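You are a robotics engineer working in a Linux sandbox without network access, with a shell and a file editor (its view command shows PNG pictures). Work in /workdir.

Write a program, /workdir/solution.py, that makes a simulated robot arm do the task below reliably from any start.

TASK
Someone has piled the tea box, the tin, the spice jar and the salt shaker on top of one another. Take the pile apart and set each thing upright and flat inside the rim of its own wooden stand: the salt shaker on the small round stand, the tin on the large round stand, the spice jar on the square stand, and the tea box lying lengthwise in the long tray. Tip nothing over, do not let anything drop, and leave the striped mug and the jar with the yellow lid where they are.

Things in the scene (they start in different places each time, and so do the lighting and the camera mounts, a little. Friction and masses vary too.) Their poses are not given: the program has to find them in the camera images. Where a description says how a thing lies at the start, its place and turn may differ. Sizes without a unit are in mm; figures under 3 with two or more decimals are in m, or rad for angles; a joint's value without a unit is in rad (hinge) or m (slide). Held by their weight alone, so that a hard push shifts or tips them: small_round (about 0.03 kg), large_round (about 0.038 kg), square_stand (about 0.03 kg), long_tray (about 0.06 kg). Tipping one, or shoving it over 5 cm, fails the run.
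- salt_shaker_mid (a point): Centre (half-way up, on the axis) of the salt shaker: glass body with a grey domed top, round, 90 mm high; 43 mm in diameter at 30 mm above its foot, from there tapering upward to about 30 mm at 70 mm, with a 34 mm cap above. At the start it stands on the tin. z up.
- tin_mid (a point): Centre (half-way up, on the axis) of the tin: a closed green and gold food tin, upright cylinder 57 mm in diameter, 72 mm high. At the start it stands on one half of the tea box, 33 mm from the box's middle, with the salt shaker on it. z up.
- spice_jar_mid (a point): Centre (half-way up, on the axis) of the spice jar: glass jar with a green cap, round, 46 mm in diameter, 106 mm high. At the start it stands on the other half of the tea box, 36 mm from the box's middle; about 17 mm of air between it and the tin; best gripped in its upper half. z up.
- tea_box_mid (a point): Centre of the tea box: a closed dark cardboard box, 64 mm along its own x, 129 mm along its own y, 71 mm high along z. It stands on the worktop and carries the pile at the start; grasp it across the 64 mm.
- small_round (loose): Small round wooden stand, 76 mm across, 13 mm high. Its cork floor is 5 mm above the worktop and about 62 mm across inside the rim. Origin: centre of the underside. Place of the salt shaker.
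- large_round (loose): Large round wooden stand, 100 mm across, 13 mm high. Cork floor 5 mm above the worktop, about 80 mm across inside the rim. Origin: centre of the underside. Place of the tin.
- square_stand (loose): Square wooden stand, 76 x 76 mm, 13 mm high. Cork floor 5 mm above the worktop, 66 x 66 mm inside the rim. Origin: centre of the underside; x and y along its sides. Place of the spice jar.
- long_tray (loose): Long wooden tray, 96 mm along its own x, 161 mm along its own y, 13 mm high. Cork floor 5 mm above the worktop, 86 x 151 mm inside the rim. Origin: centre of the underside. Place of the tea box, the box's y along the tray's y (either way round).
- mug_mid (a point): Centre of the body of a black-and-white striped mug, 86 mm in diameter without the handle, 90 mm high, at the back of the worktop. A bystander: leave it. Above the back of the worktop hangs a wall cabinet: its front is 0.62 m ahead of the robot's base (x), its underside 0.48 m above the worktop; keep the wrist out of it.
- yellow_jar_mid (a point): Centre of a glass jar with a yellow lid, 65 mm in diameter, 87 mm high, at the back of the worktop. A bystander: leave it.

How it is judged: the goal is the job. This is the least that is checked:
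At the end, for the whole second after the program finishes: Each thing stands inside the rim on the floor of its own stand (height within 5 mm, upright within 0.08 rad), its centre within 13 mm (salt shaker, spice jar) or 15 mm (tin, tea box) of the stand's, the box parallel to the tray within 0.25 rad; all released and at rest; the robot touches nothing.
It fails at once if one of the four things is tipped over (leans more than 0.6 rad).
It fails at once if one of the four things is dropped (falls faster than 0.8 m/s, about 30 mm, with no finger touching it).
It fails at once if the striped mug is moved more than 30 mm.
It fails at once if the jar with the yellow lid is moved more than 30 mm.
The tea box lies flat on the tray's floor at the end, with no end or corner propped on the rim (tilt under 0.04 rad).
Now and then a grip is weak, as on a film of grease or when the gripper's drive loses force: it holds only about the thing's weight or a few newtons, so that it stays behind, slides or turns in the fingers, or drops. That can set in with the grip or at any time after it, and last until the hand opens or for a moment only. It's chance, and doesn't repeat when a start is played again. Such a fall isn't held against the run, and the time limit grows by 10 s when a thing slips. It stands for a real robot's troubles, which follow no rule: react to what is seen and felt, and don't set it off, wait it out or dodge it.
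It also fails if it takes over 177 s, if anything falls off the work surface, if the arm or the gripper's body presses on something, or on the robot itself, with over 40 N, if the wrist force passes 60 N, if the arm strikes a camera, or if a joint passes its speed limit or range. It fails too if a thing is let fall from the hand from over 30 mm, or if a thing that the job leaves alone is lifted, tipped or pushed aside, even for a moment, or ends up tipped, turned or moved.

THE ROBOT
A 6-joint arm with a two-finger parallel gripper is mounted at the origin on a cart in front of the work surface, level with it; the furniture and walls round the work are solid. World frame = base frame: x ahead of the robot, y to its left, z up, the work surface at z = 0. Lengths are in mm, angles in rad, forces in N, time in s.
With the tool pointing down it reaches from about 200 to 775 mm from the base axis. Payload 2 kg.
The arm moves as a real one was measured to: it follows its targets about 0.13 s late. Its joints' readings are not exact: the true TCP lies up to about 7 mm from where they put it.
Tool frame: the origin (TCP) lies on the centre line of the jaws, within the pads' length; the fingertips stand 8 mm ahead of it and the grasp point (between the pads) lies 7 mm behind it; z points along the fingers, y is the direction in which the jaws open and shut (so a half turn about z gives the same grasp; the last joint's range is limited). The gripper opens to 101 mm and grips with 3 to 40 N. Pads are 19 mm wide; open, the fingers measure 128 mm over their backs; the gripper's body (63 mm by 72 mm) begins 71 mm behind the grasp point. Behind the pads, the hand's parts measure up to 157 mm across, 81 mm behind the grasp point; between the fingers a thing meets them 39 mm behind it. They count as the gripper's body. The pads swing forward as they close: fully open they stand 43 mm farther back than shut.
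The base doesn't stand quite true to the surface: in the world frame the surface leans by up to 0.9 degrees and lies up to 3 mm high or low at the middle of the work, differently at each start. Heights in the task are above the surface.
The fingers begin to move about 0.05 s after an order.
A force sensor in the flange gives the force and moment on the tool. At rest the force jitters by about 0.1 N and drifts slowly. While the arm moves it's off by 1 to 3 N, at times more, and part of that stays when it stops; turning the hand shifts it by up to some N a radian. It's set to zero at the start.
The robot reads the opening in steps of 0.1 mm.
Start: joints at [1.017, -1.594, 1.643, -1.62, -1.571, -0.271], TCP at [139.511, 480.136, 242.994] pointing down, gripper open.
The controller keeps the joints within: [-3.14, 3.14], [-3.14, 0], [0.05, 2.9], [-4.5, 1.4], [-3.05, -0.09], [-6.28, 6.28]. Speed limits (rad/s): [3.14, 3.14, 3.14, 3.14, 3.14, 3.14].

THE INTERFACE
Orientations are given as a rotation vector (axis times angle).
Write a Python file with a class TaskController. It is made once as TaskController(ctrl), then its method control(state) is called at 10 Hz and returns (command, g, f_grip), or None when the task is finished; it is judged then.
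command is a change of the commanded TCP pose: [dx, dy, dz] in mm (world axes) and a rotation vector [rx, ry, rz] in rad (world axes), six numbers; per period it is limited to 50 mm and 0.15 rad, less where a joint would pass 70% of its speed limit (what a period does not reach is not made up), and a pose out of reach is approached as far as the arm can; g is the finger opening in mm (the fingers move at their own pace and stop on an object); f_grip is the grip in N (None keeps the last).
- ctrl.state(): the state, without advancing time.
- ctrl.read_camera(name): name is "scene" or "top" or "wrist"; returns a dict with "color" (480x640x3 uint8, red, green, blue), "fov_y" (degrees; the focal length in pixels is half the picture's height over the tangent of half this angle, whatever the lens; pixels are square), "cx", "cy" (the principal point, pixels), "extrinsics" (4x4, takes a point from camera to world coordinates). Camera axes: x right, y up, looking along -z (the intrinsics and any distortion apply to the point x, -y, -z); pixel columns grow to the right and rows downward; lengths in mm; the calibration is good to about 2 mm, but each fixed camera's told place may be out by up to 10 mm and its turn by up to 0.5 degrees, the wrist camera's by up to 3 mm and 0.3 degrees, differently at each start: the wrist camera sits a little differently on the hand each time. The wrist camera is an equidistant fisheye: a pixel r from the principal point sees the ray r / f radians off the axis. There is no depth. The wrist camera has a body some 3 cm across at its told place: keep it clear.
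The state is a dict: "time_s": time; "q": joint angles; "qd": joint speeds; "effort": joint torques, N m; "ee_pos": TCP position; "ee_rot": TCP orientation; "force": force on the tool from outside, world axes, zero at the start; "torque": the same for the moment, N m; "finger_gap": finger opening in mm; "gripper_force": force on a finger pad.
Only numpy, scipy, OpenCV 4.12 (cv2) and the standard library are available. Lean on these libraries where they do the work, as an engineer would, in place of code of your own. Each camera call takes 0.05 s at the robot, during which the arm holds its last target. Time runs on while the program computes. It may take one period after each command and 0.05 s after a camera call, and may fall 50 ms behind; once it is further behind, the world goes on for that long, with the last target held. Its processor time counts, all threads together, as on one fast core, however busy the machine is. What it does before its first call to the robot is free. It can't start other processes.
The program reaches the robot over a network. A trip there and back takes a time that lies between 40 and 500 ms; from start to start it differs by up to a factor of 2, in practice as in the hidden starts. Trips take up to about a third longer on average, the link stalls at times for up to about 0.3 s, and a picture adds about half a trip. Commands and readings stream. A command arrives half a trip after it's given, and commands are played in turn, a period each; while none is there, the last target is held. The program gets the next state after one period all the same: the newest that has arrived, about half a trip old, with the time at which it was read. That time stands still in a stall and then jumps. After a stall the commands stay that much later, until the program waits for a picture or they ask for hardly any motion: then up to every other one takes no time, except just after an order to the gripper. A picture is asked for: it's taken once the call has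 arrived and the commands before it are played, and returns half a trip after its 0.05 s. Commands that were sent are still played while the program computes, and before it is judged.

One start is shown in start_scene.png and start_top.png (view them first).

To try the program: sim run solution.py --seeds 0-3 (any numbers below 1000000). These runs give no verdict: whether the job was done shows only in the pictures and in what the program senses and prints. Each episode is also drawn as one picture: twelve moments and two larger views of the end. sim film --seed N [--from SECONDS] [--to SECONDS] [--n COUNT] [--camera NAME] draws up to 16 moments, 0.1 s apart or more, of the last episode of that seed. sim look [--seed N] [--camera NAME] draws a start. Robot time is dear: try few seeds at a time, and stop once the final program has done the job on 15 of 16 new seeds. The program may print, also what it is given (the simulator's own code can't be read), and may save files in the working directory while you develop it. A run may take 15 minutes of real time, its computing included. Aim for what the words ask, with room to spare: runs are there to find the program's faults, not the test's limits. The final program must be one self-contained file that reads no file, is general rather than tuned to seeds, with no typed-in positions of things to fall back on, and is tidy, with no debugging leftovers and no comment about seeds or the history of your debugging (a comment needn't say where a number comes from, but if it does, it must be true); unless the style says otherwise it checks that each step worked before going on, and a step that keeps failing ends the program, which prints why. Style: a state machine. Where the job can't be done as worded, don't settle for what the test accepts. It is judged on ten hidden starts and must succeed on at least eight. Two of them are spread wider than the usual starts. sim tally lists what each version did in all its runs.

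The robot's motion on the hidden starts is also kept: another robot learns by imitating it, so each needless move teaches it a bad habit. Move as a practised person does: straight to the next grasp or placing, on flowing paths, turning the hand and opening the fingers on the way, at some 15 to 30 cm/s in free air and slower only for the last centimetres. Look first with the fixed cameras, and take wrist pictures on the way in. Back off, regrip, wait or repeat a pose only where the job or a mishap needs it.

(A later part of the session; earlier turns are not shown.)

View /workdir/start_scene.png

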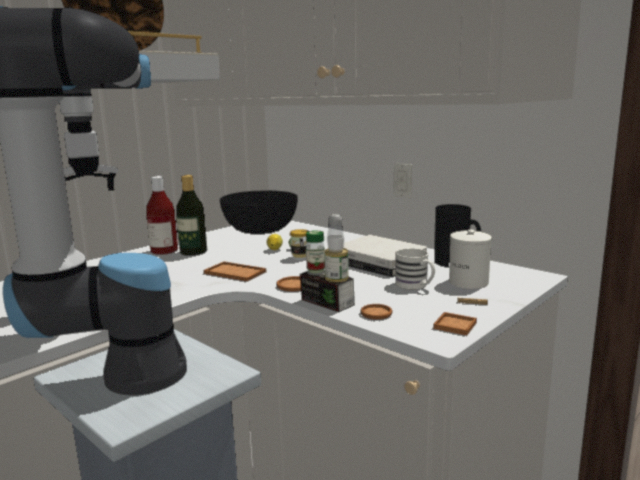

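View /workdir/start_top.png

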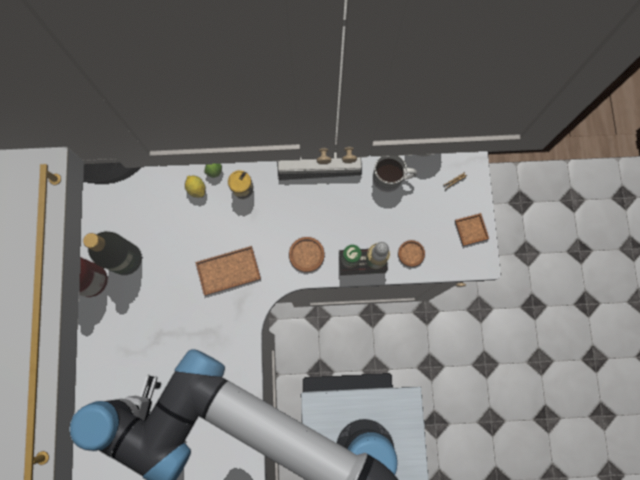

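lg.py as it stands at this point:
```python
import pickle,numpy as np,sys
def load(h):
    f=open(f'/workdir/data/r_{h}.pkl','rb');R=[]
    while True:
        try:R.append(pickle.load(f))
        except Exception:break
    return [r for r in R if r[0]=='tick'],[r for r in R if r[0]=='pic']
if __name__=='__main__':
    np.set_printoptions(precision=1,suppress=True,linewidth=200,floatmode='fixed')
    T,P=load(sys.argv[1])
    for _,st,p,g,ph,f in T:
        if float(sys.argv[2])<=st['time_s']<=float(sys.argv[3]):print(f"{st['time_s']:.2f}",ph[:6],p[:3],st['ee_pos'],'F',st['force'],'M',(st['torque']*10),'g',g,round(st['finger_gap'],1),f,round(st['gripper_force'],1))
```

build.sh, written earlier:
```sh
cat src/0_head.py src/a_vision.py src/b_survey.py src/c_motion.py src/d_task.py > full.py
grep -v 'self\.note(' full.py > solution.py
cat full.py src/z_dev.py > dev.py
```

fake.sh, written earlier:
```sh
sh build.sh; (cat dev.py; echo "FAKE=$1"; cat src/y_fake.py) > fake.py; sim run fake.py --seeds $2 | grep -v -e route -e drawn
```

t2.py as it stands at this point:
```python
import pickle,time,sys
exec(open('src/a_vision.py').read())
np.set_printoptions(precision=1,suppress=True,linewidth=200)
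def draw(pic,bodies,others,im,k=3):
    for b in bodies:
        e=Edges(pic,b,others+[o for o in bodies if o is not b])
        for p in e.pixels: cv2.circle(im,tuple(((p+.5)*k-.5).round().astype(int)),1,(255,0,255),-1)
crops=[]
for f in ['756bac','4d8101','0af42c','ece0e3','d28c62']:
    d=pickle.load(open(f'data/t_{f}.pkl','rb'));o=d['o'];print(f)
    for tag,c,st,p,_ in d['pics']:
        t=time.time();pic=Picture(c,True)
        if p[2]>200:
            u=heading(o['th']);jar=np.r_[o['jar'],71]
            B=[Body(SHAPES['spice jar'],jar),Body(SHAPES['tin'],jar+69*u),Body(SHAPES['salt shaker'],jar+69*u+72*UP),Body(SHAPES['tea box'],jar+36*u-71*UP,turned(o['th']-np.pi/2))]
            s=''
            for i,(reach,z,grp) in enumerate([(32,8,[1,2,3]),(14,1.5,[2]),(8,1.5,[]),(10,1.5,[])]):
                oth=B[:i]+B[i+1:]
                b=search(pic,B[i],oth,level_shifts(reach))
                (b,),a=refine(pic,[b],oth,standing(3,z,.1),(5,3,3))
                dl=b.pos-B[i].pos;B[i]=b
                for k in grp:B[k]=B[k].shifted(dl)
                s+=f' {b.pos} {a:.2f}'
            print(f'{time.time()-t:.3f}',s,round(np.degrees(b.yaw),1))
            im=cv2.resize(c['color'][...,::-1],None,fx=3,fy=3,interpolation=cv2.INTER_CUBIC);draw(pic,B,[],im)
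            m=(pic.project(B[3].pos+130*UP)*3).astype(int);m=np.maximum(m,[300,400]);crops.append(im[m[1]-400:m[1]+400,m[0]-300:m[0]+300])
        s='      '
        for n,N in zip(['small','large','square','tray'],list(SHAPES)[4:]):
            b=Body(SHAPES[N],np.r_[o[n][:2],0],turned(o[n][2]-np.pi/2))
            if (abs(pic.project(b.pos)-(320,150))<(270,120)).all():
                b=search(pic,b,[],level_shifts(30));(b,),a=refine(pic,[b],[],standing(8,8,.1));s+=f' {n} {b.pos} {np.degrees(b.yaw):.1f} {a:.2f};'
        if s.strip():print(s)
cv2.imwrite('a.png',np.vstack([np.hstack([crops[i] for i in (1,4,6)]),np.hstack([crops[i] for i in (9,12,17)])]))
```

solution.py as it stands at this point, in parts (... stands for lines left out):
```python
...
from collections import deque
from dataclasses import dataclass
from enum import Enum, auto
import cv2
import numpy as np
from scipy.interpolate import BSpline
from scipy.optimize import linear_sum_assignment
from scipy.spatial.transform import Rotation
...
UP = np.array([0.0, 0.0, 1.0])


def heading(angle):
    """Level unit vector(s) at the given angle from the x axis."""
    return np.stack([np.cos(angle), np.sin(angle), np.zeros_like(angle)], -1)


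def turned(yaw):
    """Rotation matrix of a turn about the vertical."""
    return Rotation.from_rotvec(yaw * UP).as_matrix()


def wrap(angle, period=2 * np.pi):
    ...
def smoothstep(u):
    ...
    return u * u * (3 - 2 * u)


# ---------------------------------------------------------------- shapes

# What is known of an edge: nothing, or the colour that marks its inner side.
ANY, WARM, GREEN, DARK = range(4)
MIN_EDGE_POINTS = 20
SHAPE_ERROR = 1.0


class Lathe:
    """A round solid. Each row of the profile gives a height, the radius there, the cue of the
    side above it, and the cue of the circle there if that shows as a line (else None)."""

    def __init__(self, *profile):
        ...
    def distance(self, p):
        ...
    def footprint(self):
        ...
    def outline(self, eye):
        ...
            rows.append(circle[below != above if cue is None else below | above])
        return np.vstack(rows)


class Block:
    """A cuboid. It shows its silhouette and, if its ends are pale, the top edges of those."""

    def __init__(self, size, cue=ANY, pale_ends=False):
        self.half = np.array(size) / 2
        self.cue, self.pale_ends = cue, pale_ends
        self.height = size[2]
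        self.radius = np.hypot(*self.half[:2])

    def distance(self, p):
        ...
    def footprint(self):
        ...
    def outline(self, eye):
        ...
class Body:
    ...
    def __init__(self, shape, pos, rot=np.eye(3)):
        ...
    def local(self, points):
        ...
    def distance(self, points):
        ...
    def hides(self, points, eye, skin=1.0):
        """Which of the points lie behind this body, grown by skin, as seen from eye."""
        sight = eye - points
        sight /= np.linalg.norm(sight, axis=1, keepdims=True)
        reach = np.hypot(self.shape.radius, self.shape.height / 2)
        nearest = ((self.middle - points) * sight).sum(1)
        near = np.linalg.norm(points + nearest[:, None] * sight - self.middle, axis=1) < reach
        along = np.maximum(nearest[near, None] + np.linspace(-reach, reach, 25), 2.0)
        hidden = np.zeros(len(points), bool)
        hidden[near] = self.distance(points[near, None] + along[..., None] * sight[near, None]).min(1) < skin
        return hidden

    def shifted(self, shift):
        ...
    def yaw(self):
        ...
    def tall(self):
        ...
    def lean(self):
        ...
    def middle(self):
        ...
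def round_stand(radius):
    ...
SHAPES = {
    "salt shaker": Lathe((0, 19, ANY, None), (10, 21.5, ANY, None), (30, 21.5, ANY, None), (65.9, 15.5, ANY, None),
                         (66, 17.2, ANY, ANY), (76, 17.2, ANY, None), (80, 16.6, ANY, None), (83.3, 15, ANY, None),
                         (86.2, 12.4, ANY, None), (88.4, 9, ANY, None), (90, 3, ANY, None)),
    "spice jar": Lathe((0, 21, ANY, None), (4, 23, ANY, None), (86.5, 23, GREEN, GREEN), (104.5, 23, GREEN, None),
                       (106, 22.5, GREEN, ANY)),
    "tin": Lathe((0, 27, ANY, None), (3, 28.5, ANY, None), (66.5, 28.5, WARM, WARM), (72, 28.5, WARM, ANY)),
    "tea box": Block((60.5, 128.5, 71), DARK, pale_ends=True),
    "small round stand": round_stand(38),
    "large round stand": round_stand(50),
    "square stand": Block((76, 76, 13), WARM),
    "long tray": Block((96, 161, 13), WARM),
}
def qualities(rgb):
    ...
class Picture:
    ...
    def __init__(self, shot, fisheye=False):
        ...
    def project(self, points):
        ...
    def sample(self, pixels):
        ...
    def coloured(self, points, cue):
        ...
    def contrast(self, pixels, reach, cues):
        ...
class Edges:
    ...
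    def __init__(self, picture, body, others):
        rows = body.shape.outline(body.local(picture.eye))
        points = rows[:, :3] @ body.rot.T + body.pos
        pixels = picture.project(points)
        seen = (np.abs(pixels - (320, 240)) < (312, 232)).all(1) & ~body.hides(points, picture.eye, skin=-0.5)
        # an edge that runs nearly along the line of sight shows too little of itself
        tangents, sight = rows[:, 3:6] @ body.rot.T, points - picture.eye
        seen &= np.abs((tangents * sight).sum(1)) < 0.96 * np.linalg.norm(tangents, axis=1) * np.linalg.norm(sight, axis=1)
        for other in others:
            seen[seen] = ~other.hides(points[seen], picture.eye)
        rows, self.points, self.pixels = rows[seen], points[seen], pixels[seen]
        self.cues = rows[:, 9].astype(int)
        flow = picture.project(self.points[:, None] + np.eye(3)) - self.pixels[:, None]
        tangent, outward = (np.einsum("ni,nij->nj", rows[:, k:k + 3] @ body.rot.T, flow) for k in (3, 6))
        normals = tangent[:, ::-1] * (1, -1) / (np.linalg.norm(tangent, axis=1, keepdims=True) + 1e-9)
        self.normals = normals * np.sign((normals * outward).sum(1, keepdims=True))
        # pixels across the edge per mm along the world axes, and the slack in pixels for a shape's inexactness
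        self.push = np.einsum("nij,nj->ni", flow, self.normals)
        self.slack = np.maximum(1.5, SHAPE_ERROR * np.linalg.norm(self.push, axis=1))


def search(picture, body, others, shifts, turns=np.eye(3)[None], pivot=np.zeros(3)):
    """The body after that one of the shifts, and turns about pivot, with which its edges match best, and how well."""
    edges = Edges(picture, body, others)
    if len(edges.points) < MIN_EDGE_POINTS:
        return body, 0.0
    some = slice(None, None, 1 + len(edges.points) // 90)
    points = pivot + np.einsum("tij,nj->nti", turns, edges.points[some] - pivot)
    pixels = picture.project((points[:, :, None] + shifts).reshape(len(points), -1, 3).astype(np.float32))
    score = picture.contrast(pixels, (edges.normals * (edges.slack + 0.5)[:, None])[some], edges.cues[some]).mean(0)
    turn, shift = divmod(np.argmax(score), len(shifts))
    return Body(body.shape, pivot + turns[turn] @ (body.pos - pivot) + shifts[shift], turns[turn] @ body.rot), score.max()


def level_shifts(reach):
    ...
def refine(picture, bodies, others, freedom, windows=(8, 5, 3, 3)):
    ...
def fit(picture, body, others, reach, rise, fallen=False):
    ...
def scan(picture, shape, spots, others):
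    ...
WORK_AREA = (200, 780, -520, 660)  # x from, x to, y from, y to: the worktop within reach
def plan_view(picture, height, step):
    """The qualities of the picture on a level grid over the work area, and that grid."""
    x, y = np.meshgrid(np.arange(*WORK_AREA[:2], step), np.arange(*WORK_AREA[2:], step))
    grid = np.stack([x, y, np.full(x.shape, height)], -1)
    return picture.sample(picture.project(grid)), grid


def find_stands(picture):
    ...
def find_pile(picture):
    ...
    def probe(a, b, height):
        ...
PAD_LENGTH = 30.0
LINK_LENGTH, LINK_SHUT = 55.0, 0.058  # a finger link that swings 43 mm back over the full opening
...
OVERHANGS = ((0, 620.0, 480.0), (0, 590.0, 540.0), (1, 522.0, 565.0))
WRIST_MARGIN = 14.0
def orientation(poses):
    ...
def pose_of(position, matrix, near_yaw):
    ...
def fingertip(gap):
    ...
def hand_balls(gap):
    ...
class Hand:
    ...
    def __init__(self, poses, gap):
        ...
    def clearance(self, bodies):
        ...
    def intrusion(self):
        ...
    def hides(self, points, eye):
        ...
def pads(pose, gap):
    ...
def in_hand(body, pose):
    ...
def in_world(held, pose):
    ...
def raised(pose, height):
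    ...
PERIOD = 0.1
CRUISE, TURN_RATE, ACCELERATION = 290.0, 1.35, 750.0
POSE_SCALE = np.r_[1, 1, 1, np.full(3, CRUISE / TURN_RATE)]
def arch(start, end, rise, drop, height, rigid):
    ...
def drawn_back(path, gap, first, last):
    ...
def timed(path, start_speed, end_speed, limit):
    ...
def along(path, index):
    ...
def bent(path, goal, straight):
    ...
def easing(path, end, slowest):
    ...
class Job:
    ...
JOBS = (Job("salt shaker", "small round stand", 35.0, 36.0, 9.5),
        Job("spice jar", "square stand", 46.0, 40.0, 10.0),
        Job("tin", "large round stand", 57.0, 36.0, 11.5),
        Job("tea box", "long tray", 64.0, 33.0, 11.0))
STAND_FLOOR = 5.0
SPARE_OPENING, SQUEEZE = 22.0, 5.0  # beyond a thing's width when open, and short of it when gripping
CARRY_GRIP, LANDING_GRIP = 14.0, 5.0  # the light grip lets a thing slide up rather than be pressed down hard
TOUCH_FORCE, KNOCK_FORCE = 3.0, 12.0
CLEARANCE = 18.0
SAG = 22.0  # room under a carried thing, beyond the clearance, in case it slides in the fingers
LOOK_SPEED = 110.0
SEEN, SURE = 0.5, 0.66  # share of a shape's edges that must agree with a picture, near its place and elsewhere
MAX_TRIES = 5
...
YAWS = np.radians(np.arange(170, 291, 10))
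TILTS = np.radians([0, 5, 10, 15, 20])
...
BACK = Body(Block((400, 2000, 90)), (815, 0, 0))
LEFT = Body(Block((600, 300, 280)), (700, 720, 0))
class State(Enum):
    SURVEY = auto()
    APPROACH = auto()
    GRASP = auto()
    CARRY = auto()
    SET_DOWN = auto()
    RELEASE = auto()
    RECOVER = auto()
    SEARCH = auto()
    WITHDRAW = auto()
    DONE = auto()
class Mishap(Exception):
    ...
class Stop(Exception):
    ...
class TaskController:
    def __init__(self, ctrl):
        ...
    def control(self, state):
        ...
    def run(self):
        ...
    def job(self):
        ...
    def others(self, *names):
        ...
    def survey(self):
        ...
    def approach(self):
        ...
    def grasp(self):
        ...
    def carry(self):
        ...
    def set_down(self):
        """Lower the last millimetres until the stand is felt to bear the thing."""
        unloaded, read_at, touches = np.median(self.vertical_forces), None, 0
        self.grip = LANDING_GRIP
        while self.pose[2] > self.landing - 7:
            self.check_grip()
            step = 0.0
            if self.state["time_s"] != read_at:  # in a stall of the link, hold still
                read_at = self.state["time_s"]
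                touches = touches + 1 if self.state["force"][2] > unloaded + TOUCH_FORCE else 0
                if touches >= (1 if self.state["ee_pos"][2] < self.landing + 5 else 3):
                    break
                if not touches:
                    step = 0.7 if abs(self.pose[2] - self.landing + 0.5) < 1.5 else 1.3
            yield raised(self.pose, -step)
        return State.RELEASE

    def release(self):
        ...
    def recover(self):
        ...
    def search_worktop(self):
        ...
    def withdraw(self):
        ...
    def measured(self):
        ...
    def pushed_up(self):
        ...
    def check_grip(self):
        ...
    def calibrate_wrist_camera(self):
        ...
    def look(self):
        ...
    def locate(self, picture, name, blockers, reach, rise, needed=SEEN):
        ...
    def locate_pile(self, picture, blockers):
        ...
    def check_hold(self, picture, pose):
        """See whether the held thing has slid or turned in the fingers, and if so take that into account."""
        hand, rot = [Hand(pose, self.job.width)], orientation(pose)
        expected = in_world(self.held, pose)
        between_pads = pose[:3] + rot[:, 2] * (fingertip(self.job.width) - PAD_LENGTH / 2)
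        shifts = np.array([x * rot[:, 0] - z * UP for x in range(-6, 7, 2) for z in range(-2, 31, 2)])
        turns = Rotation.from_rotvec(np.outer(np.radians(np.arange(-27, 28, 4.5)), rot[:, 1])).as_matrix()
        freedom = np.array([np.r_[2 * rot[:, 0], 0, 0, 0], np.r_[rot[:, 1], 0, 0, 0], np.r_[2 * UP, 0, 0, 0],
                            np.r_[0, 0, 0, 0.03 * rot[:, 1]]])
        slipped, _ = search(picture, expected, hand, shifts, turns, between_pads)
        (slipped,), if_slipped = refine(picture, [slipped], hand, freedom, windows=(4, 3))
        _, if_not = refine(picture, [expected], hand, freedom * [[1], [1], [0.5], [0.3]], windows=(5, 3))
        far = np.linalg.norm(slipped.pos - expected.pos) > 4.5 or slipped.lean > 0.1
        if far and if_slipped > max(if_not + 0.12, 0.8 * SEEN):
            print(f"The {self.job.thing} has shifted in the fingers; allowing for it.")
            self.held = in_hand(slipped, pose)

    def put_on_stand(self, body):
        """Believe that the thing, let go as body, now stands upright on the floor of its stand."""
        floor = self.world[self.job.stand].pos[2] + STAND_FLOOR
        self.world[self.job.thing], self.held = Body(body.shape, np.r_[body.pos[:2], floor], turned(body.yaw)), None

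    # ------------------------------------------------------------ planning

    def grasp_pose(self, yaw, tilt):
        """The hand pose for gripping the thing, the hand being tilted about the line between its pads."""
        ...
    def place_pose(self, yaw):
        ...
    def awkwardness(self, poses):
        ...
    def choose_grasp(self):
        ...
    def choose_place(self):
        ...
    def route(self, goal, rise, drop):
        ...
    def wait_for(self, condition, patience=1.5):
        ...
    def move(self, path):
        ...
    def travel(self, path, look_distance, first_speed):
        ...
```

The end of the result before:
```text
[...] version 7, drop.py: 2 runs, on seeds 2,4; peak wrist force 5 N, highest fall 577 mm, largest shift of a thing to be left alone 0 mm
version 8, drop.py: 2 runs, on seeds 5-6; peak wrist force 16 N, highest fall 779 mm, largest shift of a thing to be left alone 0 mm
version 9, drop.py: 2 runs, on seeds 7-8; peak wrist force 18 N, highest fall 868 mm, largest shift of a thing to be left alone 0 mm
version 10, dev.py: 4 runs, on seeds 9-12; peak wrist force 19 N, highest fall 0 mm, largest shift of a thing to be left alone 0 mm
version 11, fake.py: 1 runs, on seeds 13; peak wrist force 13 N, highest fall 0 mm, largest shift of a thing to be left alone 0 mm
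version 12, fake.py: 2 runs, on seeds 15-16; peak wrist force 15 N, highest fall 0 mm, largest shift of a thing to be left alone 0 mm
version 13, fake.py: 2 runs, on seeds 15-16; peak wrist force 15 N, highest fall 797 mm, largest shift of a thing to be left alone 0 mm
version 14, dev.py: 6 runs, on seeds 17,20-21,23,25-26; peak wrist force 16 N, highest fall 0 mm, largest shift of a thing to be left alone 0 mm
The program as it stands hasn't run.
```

```bash
cd /workdir && python3 - <<'EOF'
import re
p='src/d_task.py'; s=open(p).read()
old=s[s.index("        between_pads = pose[:3] + rot[:, 2] * (fingertip(self.job.width) - PAD_LENGTH / 2)\n        shifts"):s.index("    def put_on_stand")]
new='''        freedom = np.array([np.r_[2 * rot[:, 0], 0, 0, 0], np.r_[rot[:, 1], 0, 0, 0], np.r_[2 * UP, 0, 0, 0],
                            np.r_[0, 0, 0, 0.03 * rot[:, 1]]])
        _, if_not = refine(picture, [expected], hand, freedom * [[1], [1], [0.5], [0.3]], windows=(5, 3))
        self.note('held same', if_not)
        if if_not >= SURE:
            return
        between_pads = pose[:3] + rot[:, 2] * (fingertip(self.job.width) - PAD_LENGTH / 2)
        shifts = np.array([x * rot[:, 0] - z * UP for x in range(-6, 7, 2) for z in range(0, 31, 2)])
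        turns = Rotation.from_rotvec(np.outer(np.radians(np.arange(-27, 28, 4.5)), rot[:, 1])).as_matrix()
        slipped, _ = search(picture, expected, hand, shifts, turns, between_pads)
        (slipped,), if_slipped = refine(picture, [slipped], hand, freedom, windows=(4, 3))
        moved = slipped.middle - expected.middle
        plausible = moved[2] < 2 and (moved[2] < -3.5 or abs(moved @ rot[:, 0]) > 4.5 or slipped.lean > 0.1)
        self.note('held moved', moved, np.degrees(slipped.lean), if_slipped)
        if plausible and if_slipped > max(if_not + 0.1 + 0.6 * slipped.lean, 0.8 * SEEN):
            print(f"The {self.job.thing} has shifted in the fingers; allowing for it.")
            self.held = in_hand(slipped, pose)

'''
s=s.replace(old,new)
s=s.replace("while self.pose[2] > self.landing - 7:","while self.pose[2] > self.landing - 10:")
open(p,'w').write(s)

p='src/a_vision.py'; s=open(p).read()
s=s.replace("MIN_EDGE_POINTS = 20\nSHAPE_ERROR = 1.0\n","MIN_EDGE_POINTS = 20  # with fewer in view, a body counts as not seen\nSHAPE_ERROR = 1.0  # how far a real edge may lie from that of its shape\n")
s=s.replace("def __init__(self, size, cue=ANY, pale_ends=False)","def __init__(self, size, cue=ANY, pale_ends=False)")
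s=s.replace('''        tangents, sight = rows[:, 3:6] @ body.rot.T, points - picture.eye
        seen &= np.abs((tangents * sight).sum(1)) < 0.96 * np.linalg.norm(tangents, axis=1) * np.linalg.norm(sight, axis=1)
''','''        seen &= np.abs((unit(rows[:, 3:6] @ body.rot.T) * unit(points - picture.eye)).sum(1)) < 0.96
''')
s=s.replace("normals = tangent[:, ::-1] * (1, -1) / (np.linalg.norm(tangent, axis=1, keepdims=True) + 1e-9)","normals = unit(tangent[:, ::-1] * (1, -1))")
s=s.replace('''        sight = eye - points
        sight /= np.linalg.norm(sight, axis=1, keepdims=True)
''','''        sight = unit(eye - points)
''')
s=s.replace('''def turned(yaw):''','''def unit(vectors):
    return vectors / (np.linalg.norm(vectors, axis=-1, keepdims=True) + 1e-9)


def turned(yaw):''')
s=s.replace('''    return Body(body.shape, pivot + turns[turn] @ (body.pos - pivot) + shifts[shift], turns[turn] @ body.rot), score.max()
''','''    pos = pivot + turns[turn] @ (body.pos - pivot) + shifts[shift]
    return Body(body.shape, pos, turns[turn] @ body.rot), score.max()
''')
open(p,'w').write(s)
p='src/b_survey.py'; s=open(p).read()
s=s.replace("The qualities of the picture on a level grid","The colours of the picture on a level grid")
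open(p,'w').write(s)
EOF
sh build.sh; awk 'length>120{print FILENAME": "FNR}' solution.py; python3 -m pyflakes solution.py 2>&1 | head; wc solution.py; cat fake.sh; cat src/z_fake.py 2>/dev/null | head -70; ls -t data | head -20
```

```text
 1067  6678 53391 solution.py
sh build.sh; (cat dev.py; echo "FAKE=$1"; cat src/y_fake.py) > fake.py; sim run fake.py --seeds $2 | grep -v -e route -e drawn
r_502652.pkl
r_93ce3a.pkl
r_374b97.pkl
r_b97ec6.pkl
r_523bf8.pkl
r_06feb7.pkl
r_826111.pkl
r_173bf4.pkl
r_236c2a.pkl
r_4b444d.pkl
r_9bc88f.pkl
r_23cd1e.pkl
r_91d4b3.pkl
r_bdd59e.pkl
r_29e838.pkl
r_321ede.pkl
r_6bf8ae.pkl
r_0a0a9a.pkl
r_6c4c9d.pkl
r_074304.pkl
```

```bash
cd /workdir && python3 -c "import pyflakes; print(pyflakes.__version__)"; cat src/y_fake.py; sim run dev.py --seeds 20 | grep -v route
```

```text
4.1.0


_Dev = TaskController
class TaskController(_Dev):
    """Test harness. FAKE[thing] = ('slide', mm, deg): grips higher / tilted without knowing it;
    ('open', n): the fingers give way at the n-th period of the carry; ('low', z): they give way z above the stand."""
    def __init__(s, c):
        super().__init__(c); s.n = 0; s.done = set(); s.left = 0; s.true = False
    def kind(s):
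        return FAKE.get(s.job.thing, (None,)) if s.todo and s.job.thing not in s.done else (None,)
    def grasp_pose(s, yaw, tilt):
        k = s.kind(); s.last = yaw, tilt
        if k[0] == 'slide' and not s.true:
            return raised(super().grasp_pose(yaw, tilt + np.radians(k[2])), k[1])
        return super().grasp_pose(yaw, tilt)
    def grasp(s):
        r = yield from super().grasp()
        if s.kind()[0] == 'slide':
            s.true = True; real = s.held; s.held = in_hand(s.world[s.job.thing], s.grasp_pose(*s.last)); s.true = False
            s.note('FAKE true shift', real.middle - s.held.middle, s.kind()); s.done.add(s.job.thing)
        return r
    def control(s, st):
        r = super().control(st)
        if r is None: return r
        s.n = s.n + 1 if s.phase is State.CARRY else 0
        k = s.kind()
        if (k[0] == 'open' and s.n == k[1]) or (k[0] == 'low' and s.n > 12 and s.stride[2] < 0 and in_world(s.held, s.pose).pos[2] < k[1]):
            s.done.add(s.job.thing); s.left = k[2]; s.g = st['finger_gap'] + 1.5; s.note('FAKE gives way')
        if s.left:
            s.left -= 1; return r[0], s.g, r[2]
        return r
seed 20: ran (35.28 s)
  peaks (forces smoothed over 0.04 s; joint_speed as a share of its limit): {'wrist_N': 15.06, 'joint_speed': 0.41}
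  printed:
    log 374b97
    0.0 eye [-1.7 -0.2  0.3] 0.54
    0.0 grasp salt shaker [170.   0.]
    3.0 locate spice jar [505.  394.   69.4] moved [ 9.   8.  -1.6] 0.0 0.94
    3.0 locate tin [532.6 458.   69.5] moved [ 2.9 -0.4  0.1] 0.0 0.86
    3.0 locate tea box [521.1 424.5  -1.7] moved [ 3.2 -3.1 -0. ] -20.65 0.91
    3.0 locate salt shaker [534.7 457.6 141.4] moved [ 2.1 -0.4 -0. ] 0.0 0.85
    4.0 gap 35.11 12.83 2.87
    7.8 held same 0.82
    7.8 locate small round stand [ 478.  -233.4    1.7] moved [-4.7  3.5  3.3] 180.0 0.93
    8.8 touch 1.65 -0.6 3.62
    9.2 locate small round stand [ 477.5 -233.6    2.2] moved [-0.5 -0.2  0.5] 180.0 0.96
    9.2 locate salt shaker [ 478.7 -233.5    7.2] moved [ 0.7 -0.2  0.5] 0.0 0.83
    The salt shaker stands on the small round stand, 1 mm off its middle.
    9.2 grasp spice jar [210.   0.]
    12.3 locate spice jar [507.3 396.2  69.7] moved [2.3 2.2 0.3] 0.0 0.8
    13.3 gap 45.94 14.45 3.29
    14.8 held same 0.84
    14.8 locate square stand [508.2 275.3   0.5] moved [-2.2  1.6  2.1] 158.33 1.0
    16.0 touch -1.04 -3.3 4.34
    16.4 locate square stand [508.4 275.2   0.8] moved [ 0.2 -0.1  0.3] 158.37 1.0
    16.4 locate spice jar [507.5 274.9   6.2] moved [-0.7 -0.4  0.7] 0.0 0.84
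    The spice jar stands on the square stand, 1 mm off its middle.
    16.4 grasp tin [210.   0.]
    18.0 locate tin [532.9 460.2  70. ] moved [0.3 2.2 0.6] 0.0 0.85
    19.1 gap 56.89 15.49 2.36
    22.9 held same 0.8
    22.9 locate large round stand [ 567.  -326.8    5.1] moved [-7.   5.2  6.7] 90.0 0.94
    24.1 touch 1.51 -1.3 7.49
    24.5 locate large round stand [ 566.4 -326.5    5.8] moved [-0.6  0.3  0.7] 90.0 0.92
    24.5 locate tin [ 570.  -325.3   10.6] moved [2.9 1.5 0.5] 0.0 0.74
    The tin stands on the large round stand, 4 mm off its middle.
    24.5 grasp tea box [249.3   0. ]
    28.1 locate tea box [518.6 428.5   0.1] moved [-2.5  4.   1.8] -20.45 0.91
    29.0 gap 63.95 16.99 4.53
    32.1 held same 0.78
    32.1 locate long tray [537.5 -77.6  -1.9] moved [-7.9  3.  -0.3] 177.24 0.83
    33.0 touch 3.67 1.4 8.52
    33.4 locate long tray [537.2 -77.7  -1.9] moved [-0.3 -0.1  0. ] 177.0 0.9
    33.4 locate tea box [539.5 -76.4   3.2] moved [1.7 1.3 0.1] -2.55 0.54
    The tea box stands on the long tray, 3 mm off its middle.
    Done: all four things are in their stands.
    cpu [ 67.8  72.4  83.9  84.8 118.  150.8]
seed 20 drawn, picture: /workdir/pics/film_68_20.png
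1 run
```

```bash
cd /workdir && sh fake.sh "{'tin':('slide',12,0),'spice jar':('slide',6,10),'salt shaker':('slide',10,0),'tea box':('slide',8,5)}" 30
```

View /workdir/pics/film_68_20.png

```text
seed 30: ran (38.43 s)
  peaks (forces smoothed over 0.04 s; joint_speed as a share of its limit): {'wrist_N': 14.26, 'joint_speed': 0.44}
  printed:
    log 112ef3
    0.0 eye [ 0.4 -0.2  0.7] 0.67
    0.0 grasp salt shaker [170.   0.]
    2.5 locate spice jar [408.2 362.8  64.6] moved [14.2  4.8 -6.4] 0.0 0.95
    2.5 locate tin [393.1 430.3  64.6] moved [-0.8  0.   0. ] 0.0 0.78
    2.5 locate tea box [405.4 394.   -6.4] moved [ 4.6 -4.1  0. ] 10.97 0.83
    2.5 locate salt shaker [391.7 428.2 136.4] moved [-1.4 -2.2 -0.2] 0.0 0.81
    3.6 gap 32.83 12.57 3.83
    3.6 FAKE true shift [ 0.  0. 10.] ('slide', 10, 0)
    CARRY: the salt shaker has slipped from the fingers.
    4.2 lost at [392.  427.7 176.1]
    4.3 grasp salt shaker [170.   0.]
    5.0 locate salt shaker [392.  429.2 135.8] moved [ 0.3  1.1 -0.6] 0.0 0.8
    6.0 gap 35.57 12.51 5.88
    7.9 held same 0.92
    7.9 locate small round stand [471.2 251.3  -7.5] moved [-0.5 -1.  -1.1] 90.0 0.86
    8.9 touch 2.07 -0.6 12.38
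    9.3 locate small round stand [472.1 251.2  -7. ] moved [ 0.9 -0.1  0.6] 90.0 0.95
    9.3 locate salt shaker [473.3 250.6  -1.8] moved [ 2.  -0.5  0.8] 0.01 0.85
    The salt shaker stands on the small round stand, 1 mm off its middle.
    9.3 grasp spice jar [250.   0.]
    11.4 locate spice jar [409.  368.   64.6] moved [0.7 5.2 0.1] 0.0 0.84
    12.4 gap 45.94 14.38 4.06
    12.4 FAKE true shift [5.9 0.  5.5] ('slide', 6, 10)
    CARRY: the spice jar has slipped from the fingers.
    13.0 lost at [414.7 377.6 114.7]
    13.2 grasp spice jar [260.   0.]
    14.0 locate spice jar [411.8 366.6  64.7] moved [ 2.9 -1.4  0. ] 0.01 0.94
    14.9 gap 46.06 13.71 3.93
    17.7 held same 0.92
    17.7 locate square stand [ 508.1 -181.4   -1.3] moved [-3.6 -3.7  5.1] 88.62 0.97
    18.9 touch 0.5 -2.0 3.28
    19.4 locate square stand [ 508.4 -180.1   -0.8] moved [0.3 1.2 0.5] 88.86 1.0
    19.4 locate spice jar [ 508.2 -181.4    4.4] moved [-1.   0.1  0.7] -0.01 0.84
    The spice jar stands on the square stand, 1 mm off its middle.
    19.4 grasp tin [260.   0.]
    22.5 locate tin [392.9 433.6  65.1] moved [-0.2  3.2  0.5] 0.0 0.82
    23.5 gap 56.89 14.23 4.53
    23.5 FAKE true shift [ 0.  0. 12.] ('slide', 12, 0)
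    27.2 held same 0.63
    27.2 held moved [-0.1 -1.9 -9.2] 0.71 0.85
    The tin has shifted in the fingers; allowing for it.
    27.2 locate large round stand [ 524.  -333.3   -1.9] moved [-5.2 -4.3  4.6] 180.0 1.0
    28.1 touch 3.87 1.4 13.13
    28.5 locate large round stand [ 524.  -332.5   -0.8] moved [-0.   0.8  1. ] 180.0 0.98
    28.5 locate tin [ 525.5 -332.5    2.8] moved [ 1.   1.2 -0.3] -0.0 0.81
    The tin stands on the large round stand, 1 mm off its middle.
    28.5 grasp tea box [281.   0.]
    31.9 locate tea box [402.3 401.2  -6.3] moved [-3.1  7.2  0.1] 10.32 0.84
    32.9 gap 63.95 15.8 4.3
    32.9 FAKE true shift [ 2.2 -0.   7.9] ('slide', 8, 5)
    35.3 held same 0.57
    35.3 held moved [-1.4 -4.5 -6. ] 8.03 0.61
    35.3 locate long tray [555.2  50.5  -2.4] moved [-1.8 -3.3  4. ] 167.31 0.95
    36.2 touch 3.83 2.7 11.18
    36.5 locate long tray [555.1  51.7  -2.4] moved [-0.1  1.2  0. ] 166.82 0.89
    36.5 locate tea box [555.2  49.    2.7] moved [-0.4 -1.4  0.2] -12.87 0.57
    The tea box stands on the long tray, 3 mm off its middle.
    Done: all four things are in their stands.
    cpu [ 79.9  81.9  86.6  92.3 142.3 176.3]
1 run
```

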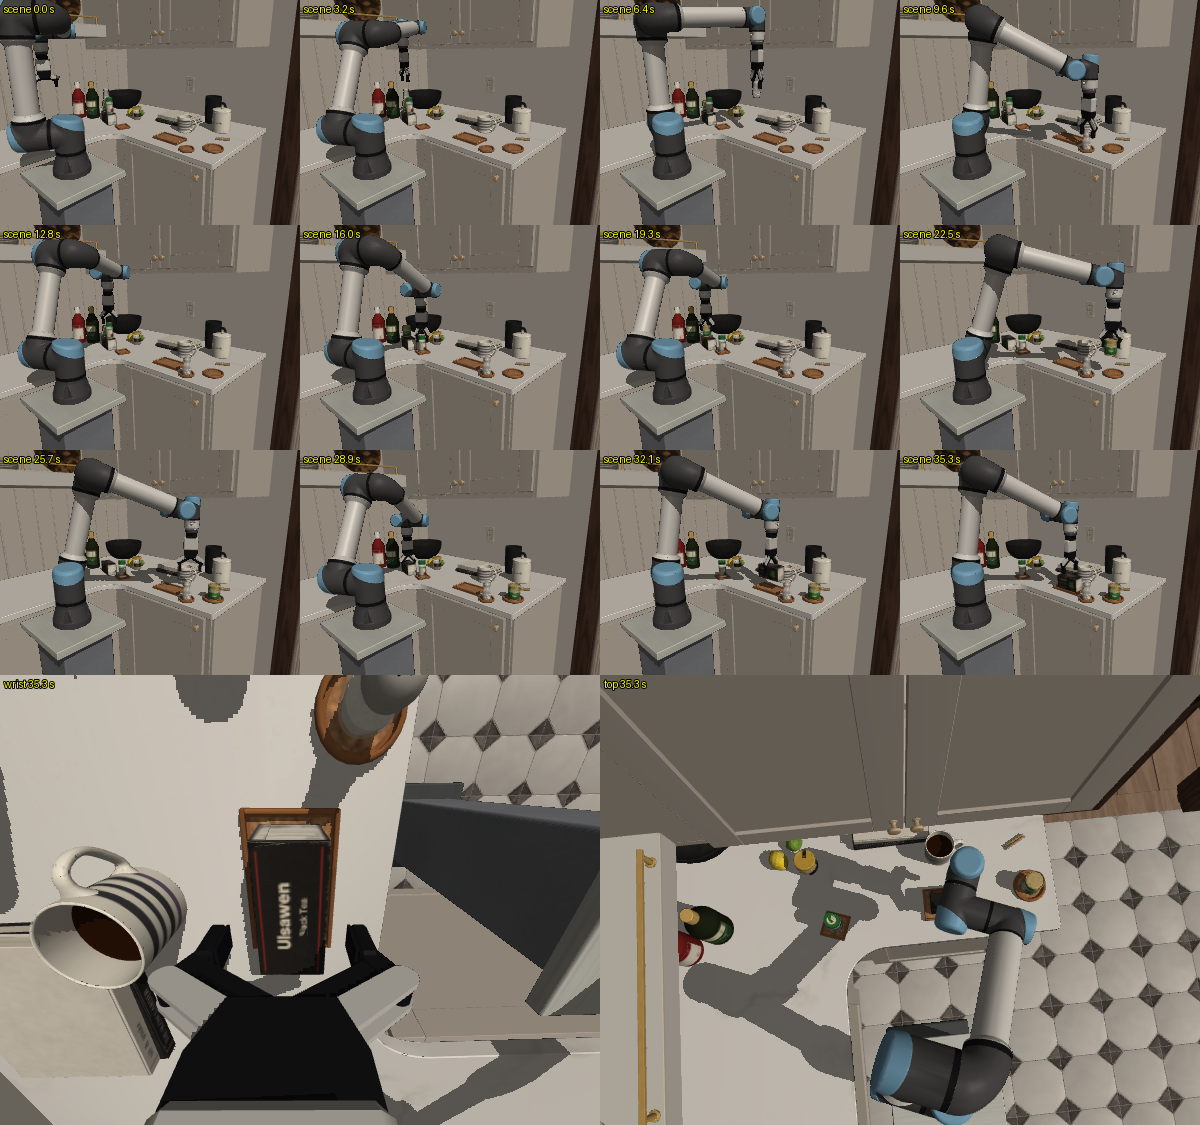

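```bash
cd /workdir && python3 lg.py 112ef3 3.2 4.6; python3 lg.py 112ef3 12.0 13.4
```

```text
3.24 GRASP [391.7 428.2 204.5] [391.6 428.1 215.6] F [-0.2 -1.5  0.5] M [ 0.0 -0.1 -0.2] g 30.0 57.0 14.0 0.0
3.34 GRASP [391.7 428.2 204.5] [391.6 428.1 208.8] F [ 0.3 -1.3 -0.5] M [ 0.2 -0.1 -0.1] g 30.0 57.0 14.0 0.0
3.45 GRASP [391.7 428.2 204.5] [391.7 428.1 205.5] F [-0.4 -1.7 -0.5] M [ 0.2 -0.2 -0.1] g 30.0 49.8 14.0 0.0
3.55 GRASP [391.7 428.2 204.5] [391.7 428.1 204.7] F [-0.2 -2.3  0.2] M [ 0.2 -0.1  0.2] g 30.0 37.2 14.0 0.0
3.65 CARRY [391.7 428.2 208.0] [391.8 428.2 204.8] F [-1.6 -2.4  4.0] M [-2.7  2.7 -0.2] g 30.0 32.8 14.0 12.6
3.74 CARRY [391.7 428.2 218.3] [391.8 428.2 204.8] F [-1.4 -2.5  4.3] M [-2.8  2.7 -0.2] g 30.0 32.8 14.0 12.6
3.85 CARRY [391.7 428.2 235.2] [391.7 428.1 205.3] F [-0.6 -2.4  0.6] M [-1.6  0.2 -0.2] g 30.0 32.7 14.0 12.6
3.95 CARRY [392.8 425.7 251.3] [391.6 428.0 209.3] F [-0.4 -2.3 -1.9] M [-0.5 -0.0  0.0] g 30.0 32.5 14.0 12.9
4.05 CARRY [397.9 414.5 261.9] [391.6 428.1 219.2] F [-1.5 -2.2 -2.2] M [ 0.5 -0.3 -0.1] g 30.0 32.3 14.0 12.9
4.15 RECOVE [400.9 407.8 268.3] [392.0 427.7 234.2] F [-1.6 -2.1 -0.2] M [ 0.6 -0.4 -0.1] g 57.0 30.0 14.0 0.0
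4.24 RECOVE [402.2 405.0 270.9] [393.6 424.5 247.9] F [-1.4  0.5  1.1] M [ 1.6  0.3 -0.2] g 57.0 30.0 14.0 0.0
4.34 APPROA [401.3 407.0 272.0] [397.2 416.6 259.2] F [-0.1 -1.4  0.2] M [ 0.1 -0.2 -0.0] g 57.0 36.1 14.0 0.0
4.45 APPROA [398.6 412.9 273.3] [400.4 409.5 266.7] F [-0.4 -2.9  1.0] M [-0.2 -0.3 -0.2] g 57.0 49.8 14.0 0.0
4.54 APPROA [394.8 421.3 269.7] [401.6 406.7 270.0] F [ 0.3 -2.3 -0.2] M [-0.5 -0.4 -0.2] g 57.0 56.9 14.0 0.0
12.05 GRASP [409.8 370.2 138.3] [409.7 370.1 143.9] F [ 0.2 -2.2 -0.4] M [-2.6  1.3 -0.7] g 41.0 67.9 14.0 0.0
12.16 GRASP [409.8 370.2 138.3] [409.7 370.2 139.7] F [ 0.9 -2.3 -1.1] M [-2.6  1.3 -0.7] g 41.0 62.9 14.0 0.0
12.27 GRASP [409.8 370.2 138.3] [409.7 370.2 138.5] F [ 1.0 -2.2 -0.1] M [-2.6  1.1 -0.6] g 41.0 49.2 14.0 0.0
12.38 CARRY [409.8 370.2 141.9] [409.9 370.3 138.7] F [ 0.8 -2.5  3.6] M [-1.9  1.9 -0.6] g 41.0 45.9 14.0 14.4
12.47 CARRY [409.8 370.2 152.7] [409.9 370.3 138.7] F [ 0.5 -2.8  3.4] M [-1.9  2.1 -0.6] g 41.0 45.9 14.0 14.4
12.57 CARRY [409.8 370.2 170.0] [409.7 370.1 139.1] F [ 1.5 -2.1 -1.9] M [-3.3  1.0 -0.8] g 41.0 46.1 14.0 8.0
12.68 CARRY [410.2 368.0 184.6] [409.6 370.1 143.2] F [ 1.5 -1.7 -0.8] M [-3.1  1.2 -0.6] g 41.0 46.2 14.0 7.6
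12.78 CARRY [412.4 356.2 193.5] [409.6 370.1 153.5] F [ 2.0 -3.1 -1.2] M [-2.8  1.6 -0.7] g 41.0 46.2 14.0 6.4
12.87 CARRY [416.4 334.7 197.9] [409.9 369.8 167.1] F [ 1.5 -1.4  0.2] M [-2.4  1.5 -0.7] g 41.0 45.9 14.0 7.3
12.97 RECOVE [418.8 321.9 200.5] [410.7 366.6 181.2] F [ 0.9 -0.4  0.1] M [-1.3  1.3 -0.3] g 68.0 41.8 14.0 0.0
13.07 RECOVE [419.8 316.5 201.6] [412.7 355.7 190.9] F [0.1 0.5 0.3] M [-1.1  1.7 -0.2] g 68.0 41.0 14.0 0.0
13.17 APPROA [419.0 320.0 203.4] [415.9 338.9 196.5] F [ 1.0 -1.6  0.5] M [-3.1  1.1 -0.8] g 68.0 47.1 14.0 0.0
13.27 APPROA [417.1 329.2 207.8] [418.3 325.7 199.7] F [ 0.7 -2.4  0.3] M [-3.6  1.1 -0.6] g 68.0 59.7 14.0 0.0
13.37 APPROA [414.3 342.4 212.1] [419.3 319.6 201.5] F [ 0.6 -2.3 -0.9] M [-3.8  1.0 -0.7] g 68.0 67.9 14.0 0.0
```

```bash
cd /workdir && cat t9.py; ls data | grep -v '^r_' | head -50; ls data | wc -l; cat t7.py | head -40
```

```text
import solution as S, numpy as np, sys
from solution import *
np.set_printoptions(precision=0,suppress=True,linewidth=200)
rng=np.random.default_rng(1)
def furniture(path,gap):
    h=Hand(path,gap);c,r=h.centres,h.radii;d=[]
    for ax,f,u in ((0,620,480),(1,527,573)):
        d.append((np.hypot(np.maximum(f-c[...,ax],0),np.maximum(u-c[...,2],0))-r).min())
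    d.append(min((np.linalg.norm(c-(605,y,565),axis=-1)-r-17).min() for y in (22,70)))
    bz=np.interp(c[...,2],[0,170,225,273,290],[46,46,18,18,-30]);d.append((np.hypot(c[...,0]-539,c[...,1]-620)-bz-r).min())
    return d
out=[]
for n in range(250):
    while True:
        ys=np.sort(rng.uniform(-360,500,5))[::-1];names=['tea box','long tray','small round stand','large round stand','square stand']
        names=list(rng.permutation(names[:2]))+names[2:];names=names[:1]+list(rng.permutation(names[1:]))
        P={k:np.r_[rng.uniform(350 if y>330 else 470,605),y,0] for k,y in zip(names,ys)}
        R=dict(zip(['tea box','long tray','small round stand','large round stand','square stand'],(65,85,38,50,45)))
        if all(np.linalg.norm(P[a]-P[b])>R[a]+R[b]+12 for a in P for b in P if a<b):break
    W={k:Body(SHAPES[k],P[k],turned(rng.uniform(-.6,.6)+np.pi*rng.integers(2))) for k in P};u=W['tea box'].rot[:,1];b=P['tea box']
    W['tin']=Body(SHAPES['tin'],b+33*u+71*UP);W['salt shaker']=Body(SHAPES['salt shaker'],b+33*u+143*UP);W['spice jar']=Body(SHAPES['spice jar'],b-36*u+71*UP)
    c=TaskController(None);c.world=W;c.pose=np.r_[139.5,480.1,243,1.288,0,0]
    for job in JOBS:
        yaw,tilt=c.choose_grasp();ld=job.depth+(50 if job is JOBS[0] else 35);op=job.width+22
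        p=c.route(c.grasp_pose(yaw,tilt),c.rise,ld);c.pose=p[-1]
        tall=[x for x in c.others(job.thing) if x.tall];tk=along(p,timed(p,0,0,290));st=np.abs(np.diff(tk,axis=0)).max(0)
        out.append((n,job.thing,'app',*furniture(p[(40 if job is JOBS[0] else 0):],op),Hand(p,op).clearance(tall).min() if tall else 99,Hand(p,op).clearance([W[job.thing]]).min(),99,p[:,2].max(),st[3]*100,W[job.thing].pos[0],W[job.thing].pos[1]))
        c.held=in_hand(W[job.thing],c.pose);p=c.route(c.place_pose(c.choose_place()),job.depth+3,55);c.pose=p[-1]
        rim=np.vstack([c.held.shape.footprint()+z*UP for z in (0,30,60)])@c.held.rot.T+c.held.pos;pts=p[:,None,:3]+rim@np.swapaxes(orientation(p),1,2)
        far=np.linalg.norm(p[:,:3]-p[0,:3],axis=1)>20
        out.append((n,job.thing,'car',*furniture(p,job.width),min(Hand(p,job.width).clearance(tall).min(),Hand(p[-1:],op).clearance(tall).min()),99,min(x.distance(pts[far]).min() for x in tall),p[:,2].max(),0,W[job.stand].pos[0],W[job.stand].pos[1]))
        c.put_on_stand(in_world(c.held,c.pose));c.rise=job.depth+5;c.todo.pop(0)
A=np.array([o[3:] for o in out])
for i,nm in enumerate('cabinet shelf knob bottle hand-others hand-thing carried'.split()):
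    k=np.argsort(A[:,i])[:4];print(nm,np.percentile(A[:,i],[0,1,5]),[(out[j][:3],A[j,i].round(),A[j,-2:].round().tolist()) for j in k])
print('z max',A[:,7].max(),'yaw step',A[:,8].max())
V.pkl
s0.pkl
s1.pkl
s10.pkl
s11.pkl
s12.pkl
s13.pkl
s14.pkl
s15.pkl
s16.pkl
s17.pkl
s18.pkl
s19.pkl
s2.pkl
s20.pkl
s21.pkl
s22.pkl
s23.pkl
s24.pkl
s25.pkl
s26.pkl
s27.pkl
s28.pkl
s29.pkl
s3.pkl
s30.pkl
s31.pkl
s4.pkl
s5.pkl
s6.pkl
s7.pkl
s8.pkl
s9.pkl
t_0af42c.pkl
t_4d8101.pkl
t_756bac.pkl
t_d28c62.pkl
t_ece0e3.pkl
63
from show import *
import glob,os,time
H=[os.path.basename(f)[2:8] for f in sorted(glob.glob('data/r_*.pkl'),key=os.path.getmtime)]
rng=np.random.default_rng(0);S={}
for h in H:
    T,P=lg.load(h)
    gf=[(round(r[1]['time_s'],1),round(r[1]['gripper_force'],1)) for r in T if r[4]=='CARRY' and r[5]==14 and r[1]['gripper_force']<9]
    if gf:print(h,'low grip force',gf[:6])
    if h in('756bac','5e02f9','074304','0fd01b','742356'):continue
    for i,(pic,pose,r,nx) in enumerate(context(h)):
        thing=r[6];job=[j for j in JOBS if j.thing==thing][0]
        if r[2] not in('APPROACH','CARRY','RELEASE') or nx is r:continue
        W={k:Body(SHAPES[k],*v) for k,v in nx[4].items()}
        name=job.stand if r[2]=='CARRY' else thing
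        if name not in W:continue
        c=TaskController(None);c.todo=[job];bl=[Hand(pose,job.width+22*(r[2]!='CARRY'))]
        if r[2]=='CARRY':c.held=Body(SHAPES[thing],*r[5]);bl.append(in_world(c.held,pose))
        for reach in (12,26):
          for k in range(3):
            c.world=dict(W);c.world[name]=W[name].shifted(heading(rng.uniform(0,6.28))*reach*.6)
            oth=[b for n,b in W.items() if n!=name and b.tall and not(c.held and n==thing)]+bl
            b,_=search(pic,c.world[name],oth,level_shifts(reach));(b,),a=refine(pic,[b],oth,standing(b.shape,4 if c.held else 1))
            e=np.linalg.norm((b.pos-W[name].pos)[:2]);S.setdefault((r[2],name,reach),[]).append((e,a))
            if e>3.5:print('  ',h,i,r[2],name,reach,round(e,1),round(a,2))
for k,v in S.items():v=np.array(v);print(k,len(v),'err max',v[:,0].max().round(1),'agree min/mean',v[:,1].min().round(2),v[:,1].mean().round(2))
```

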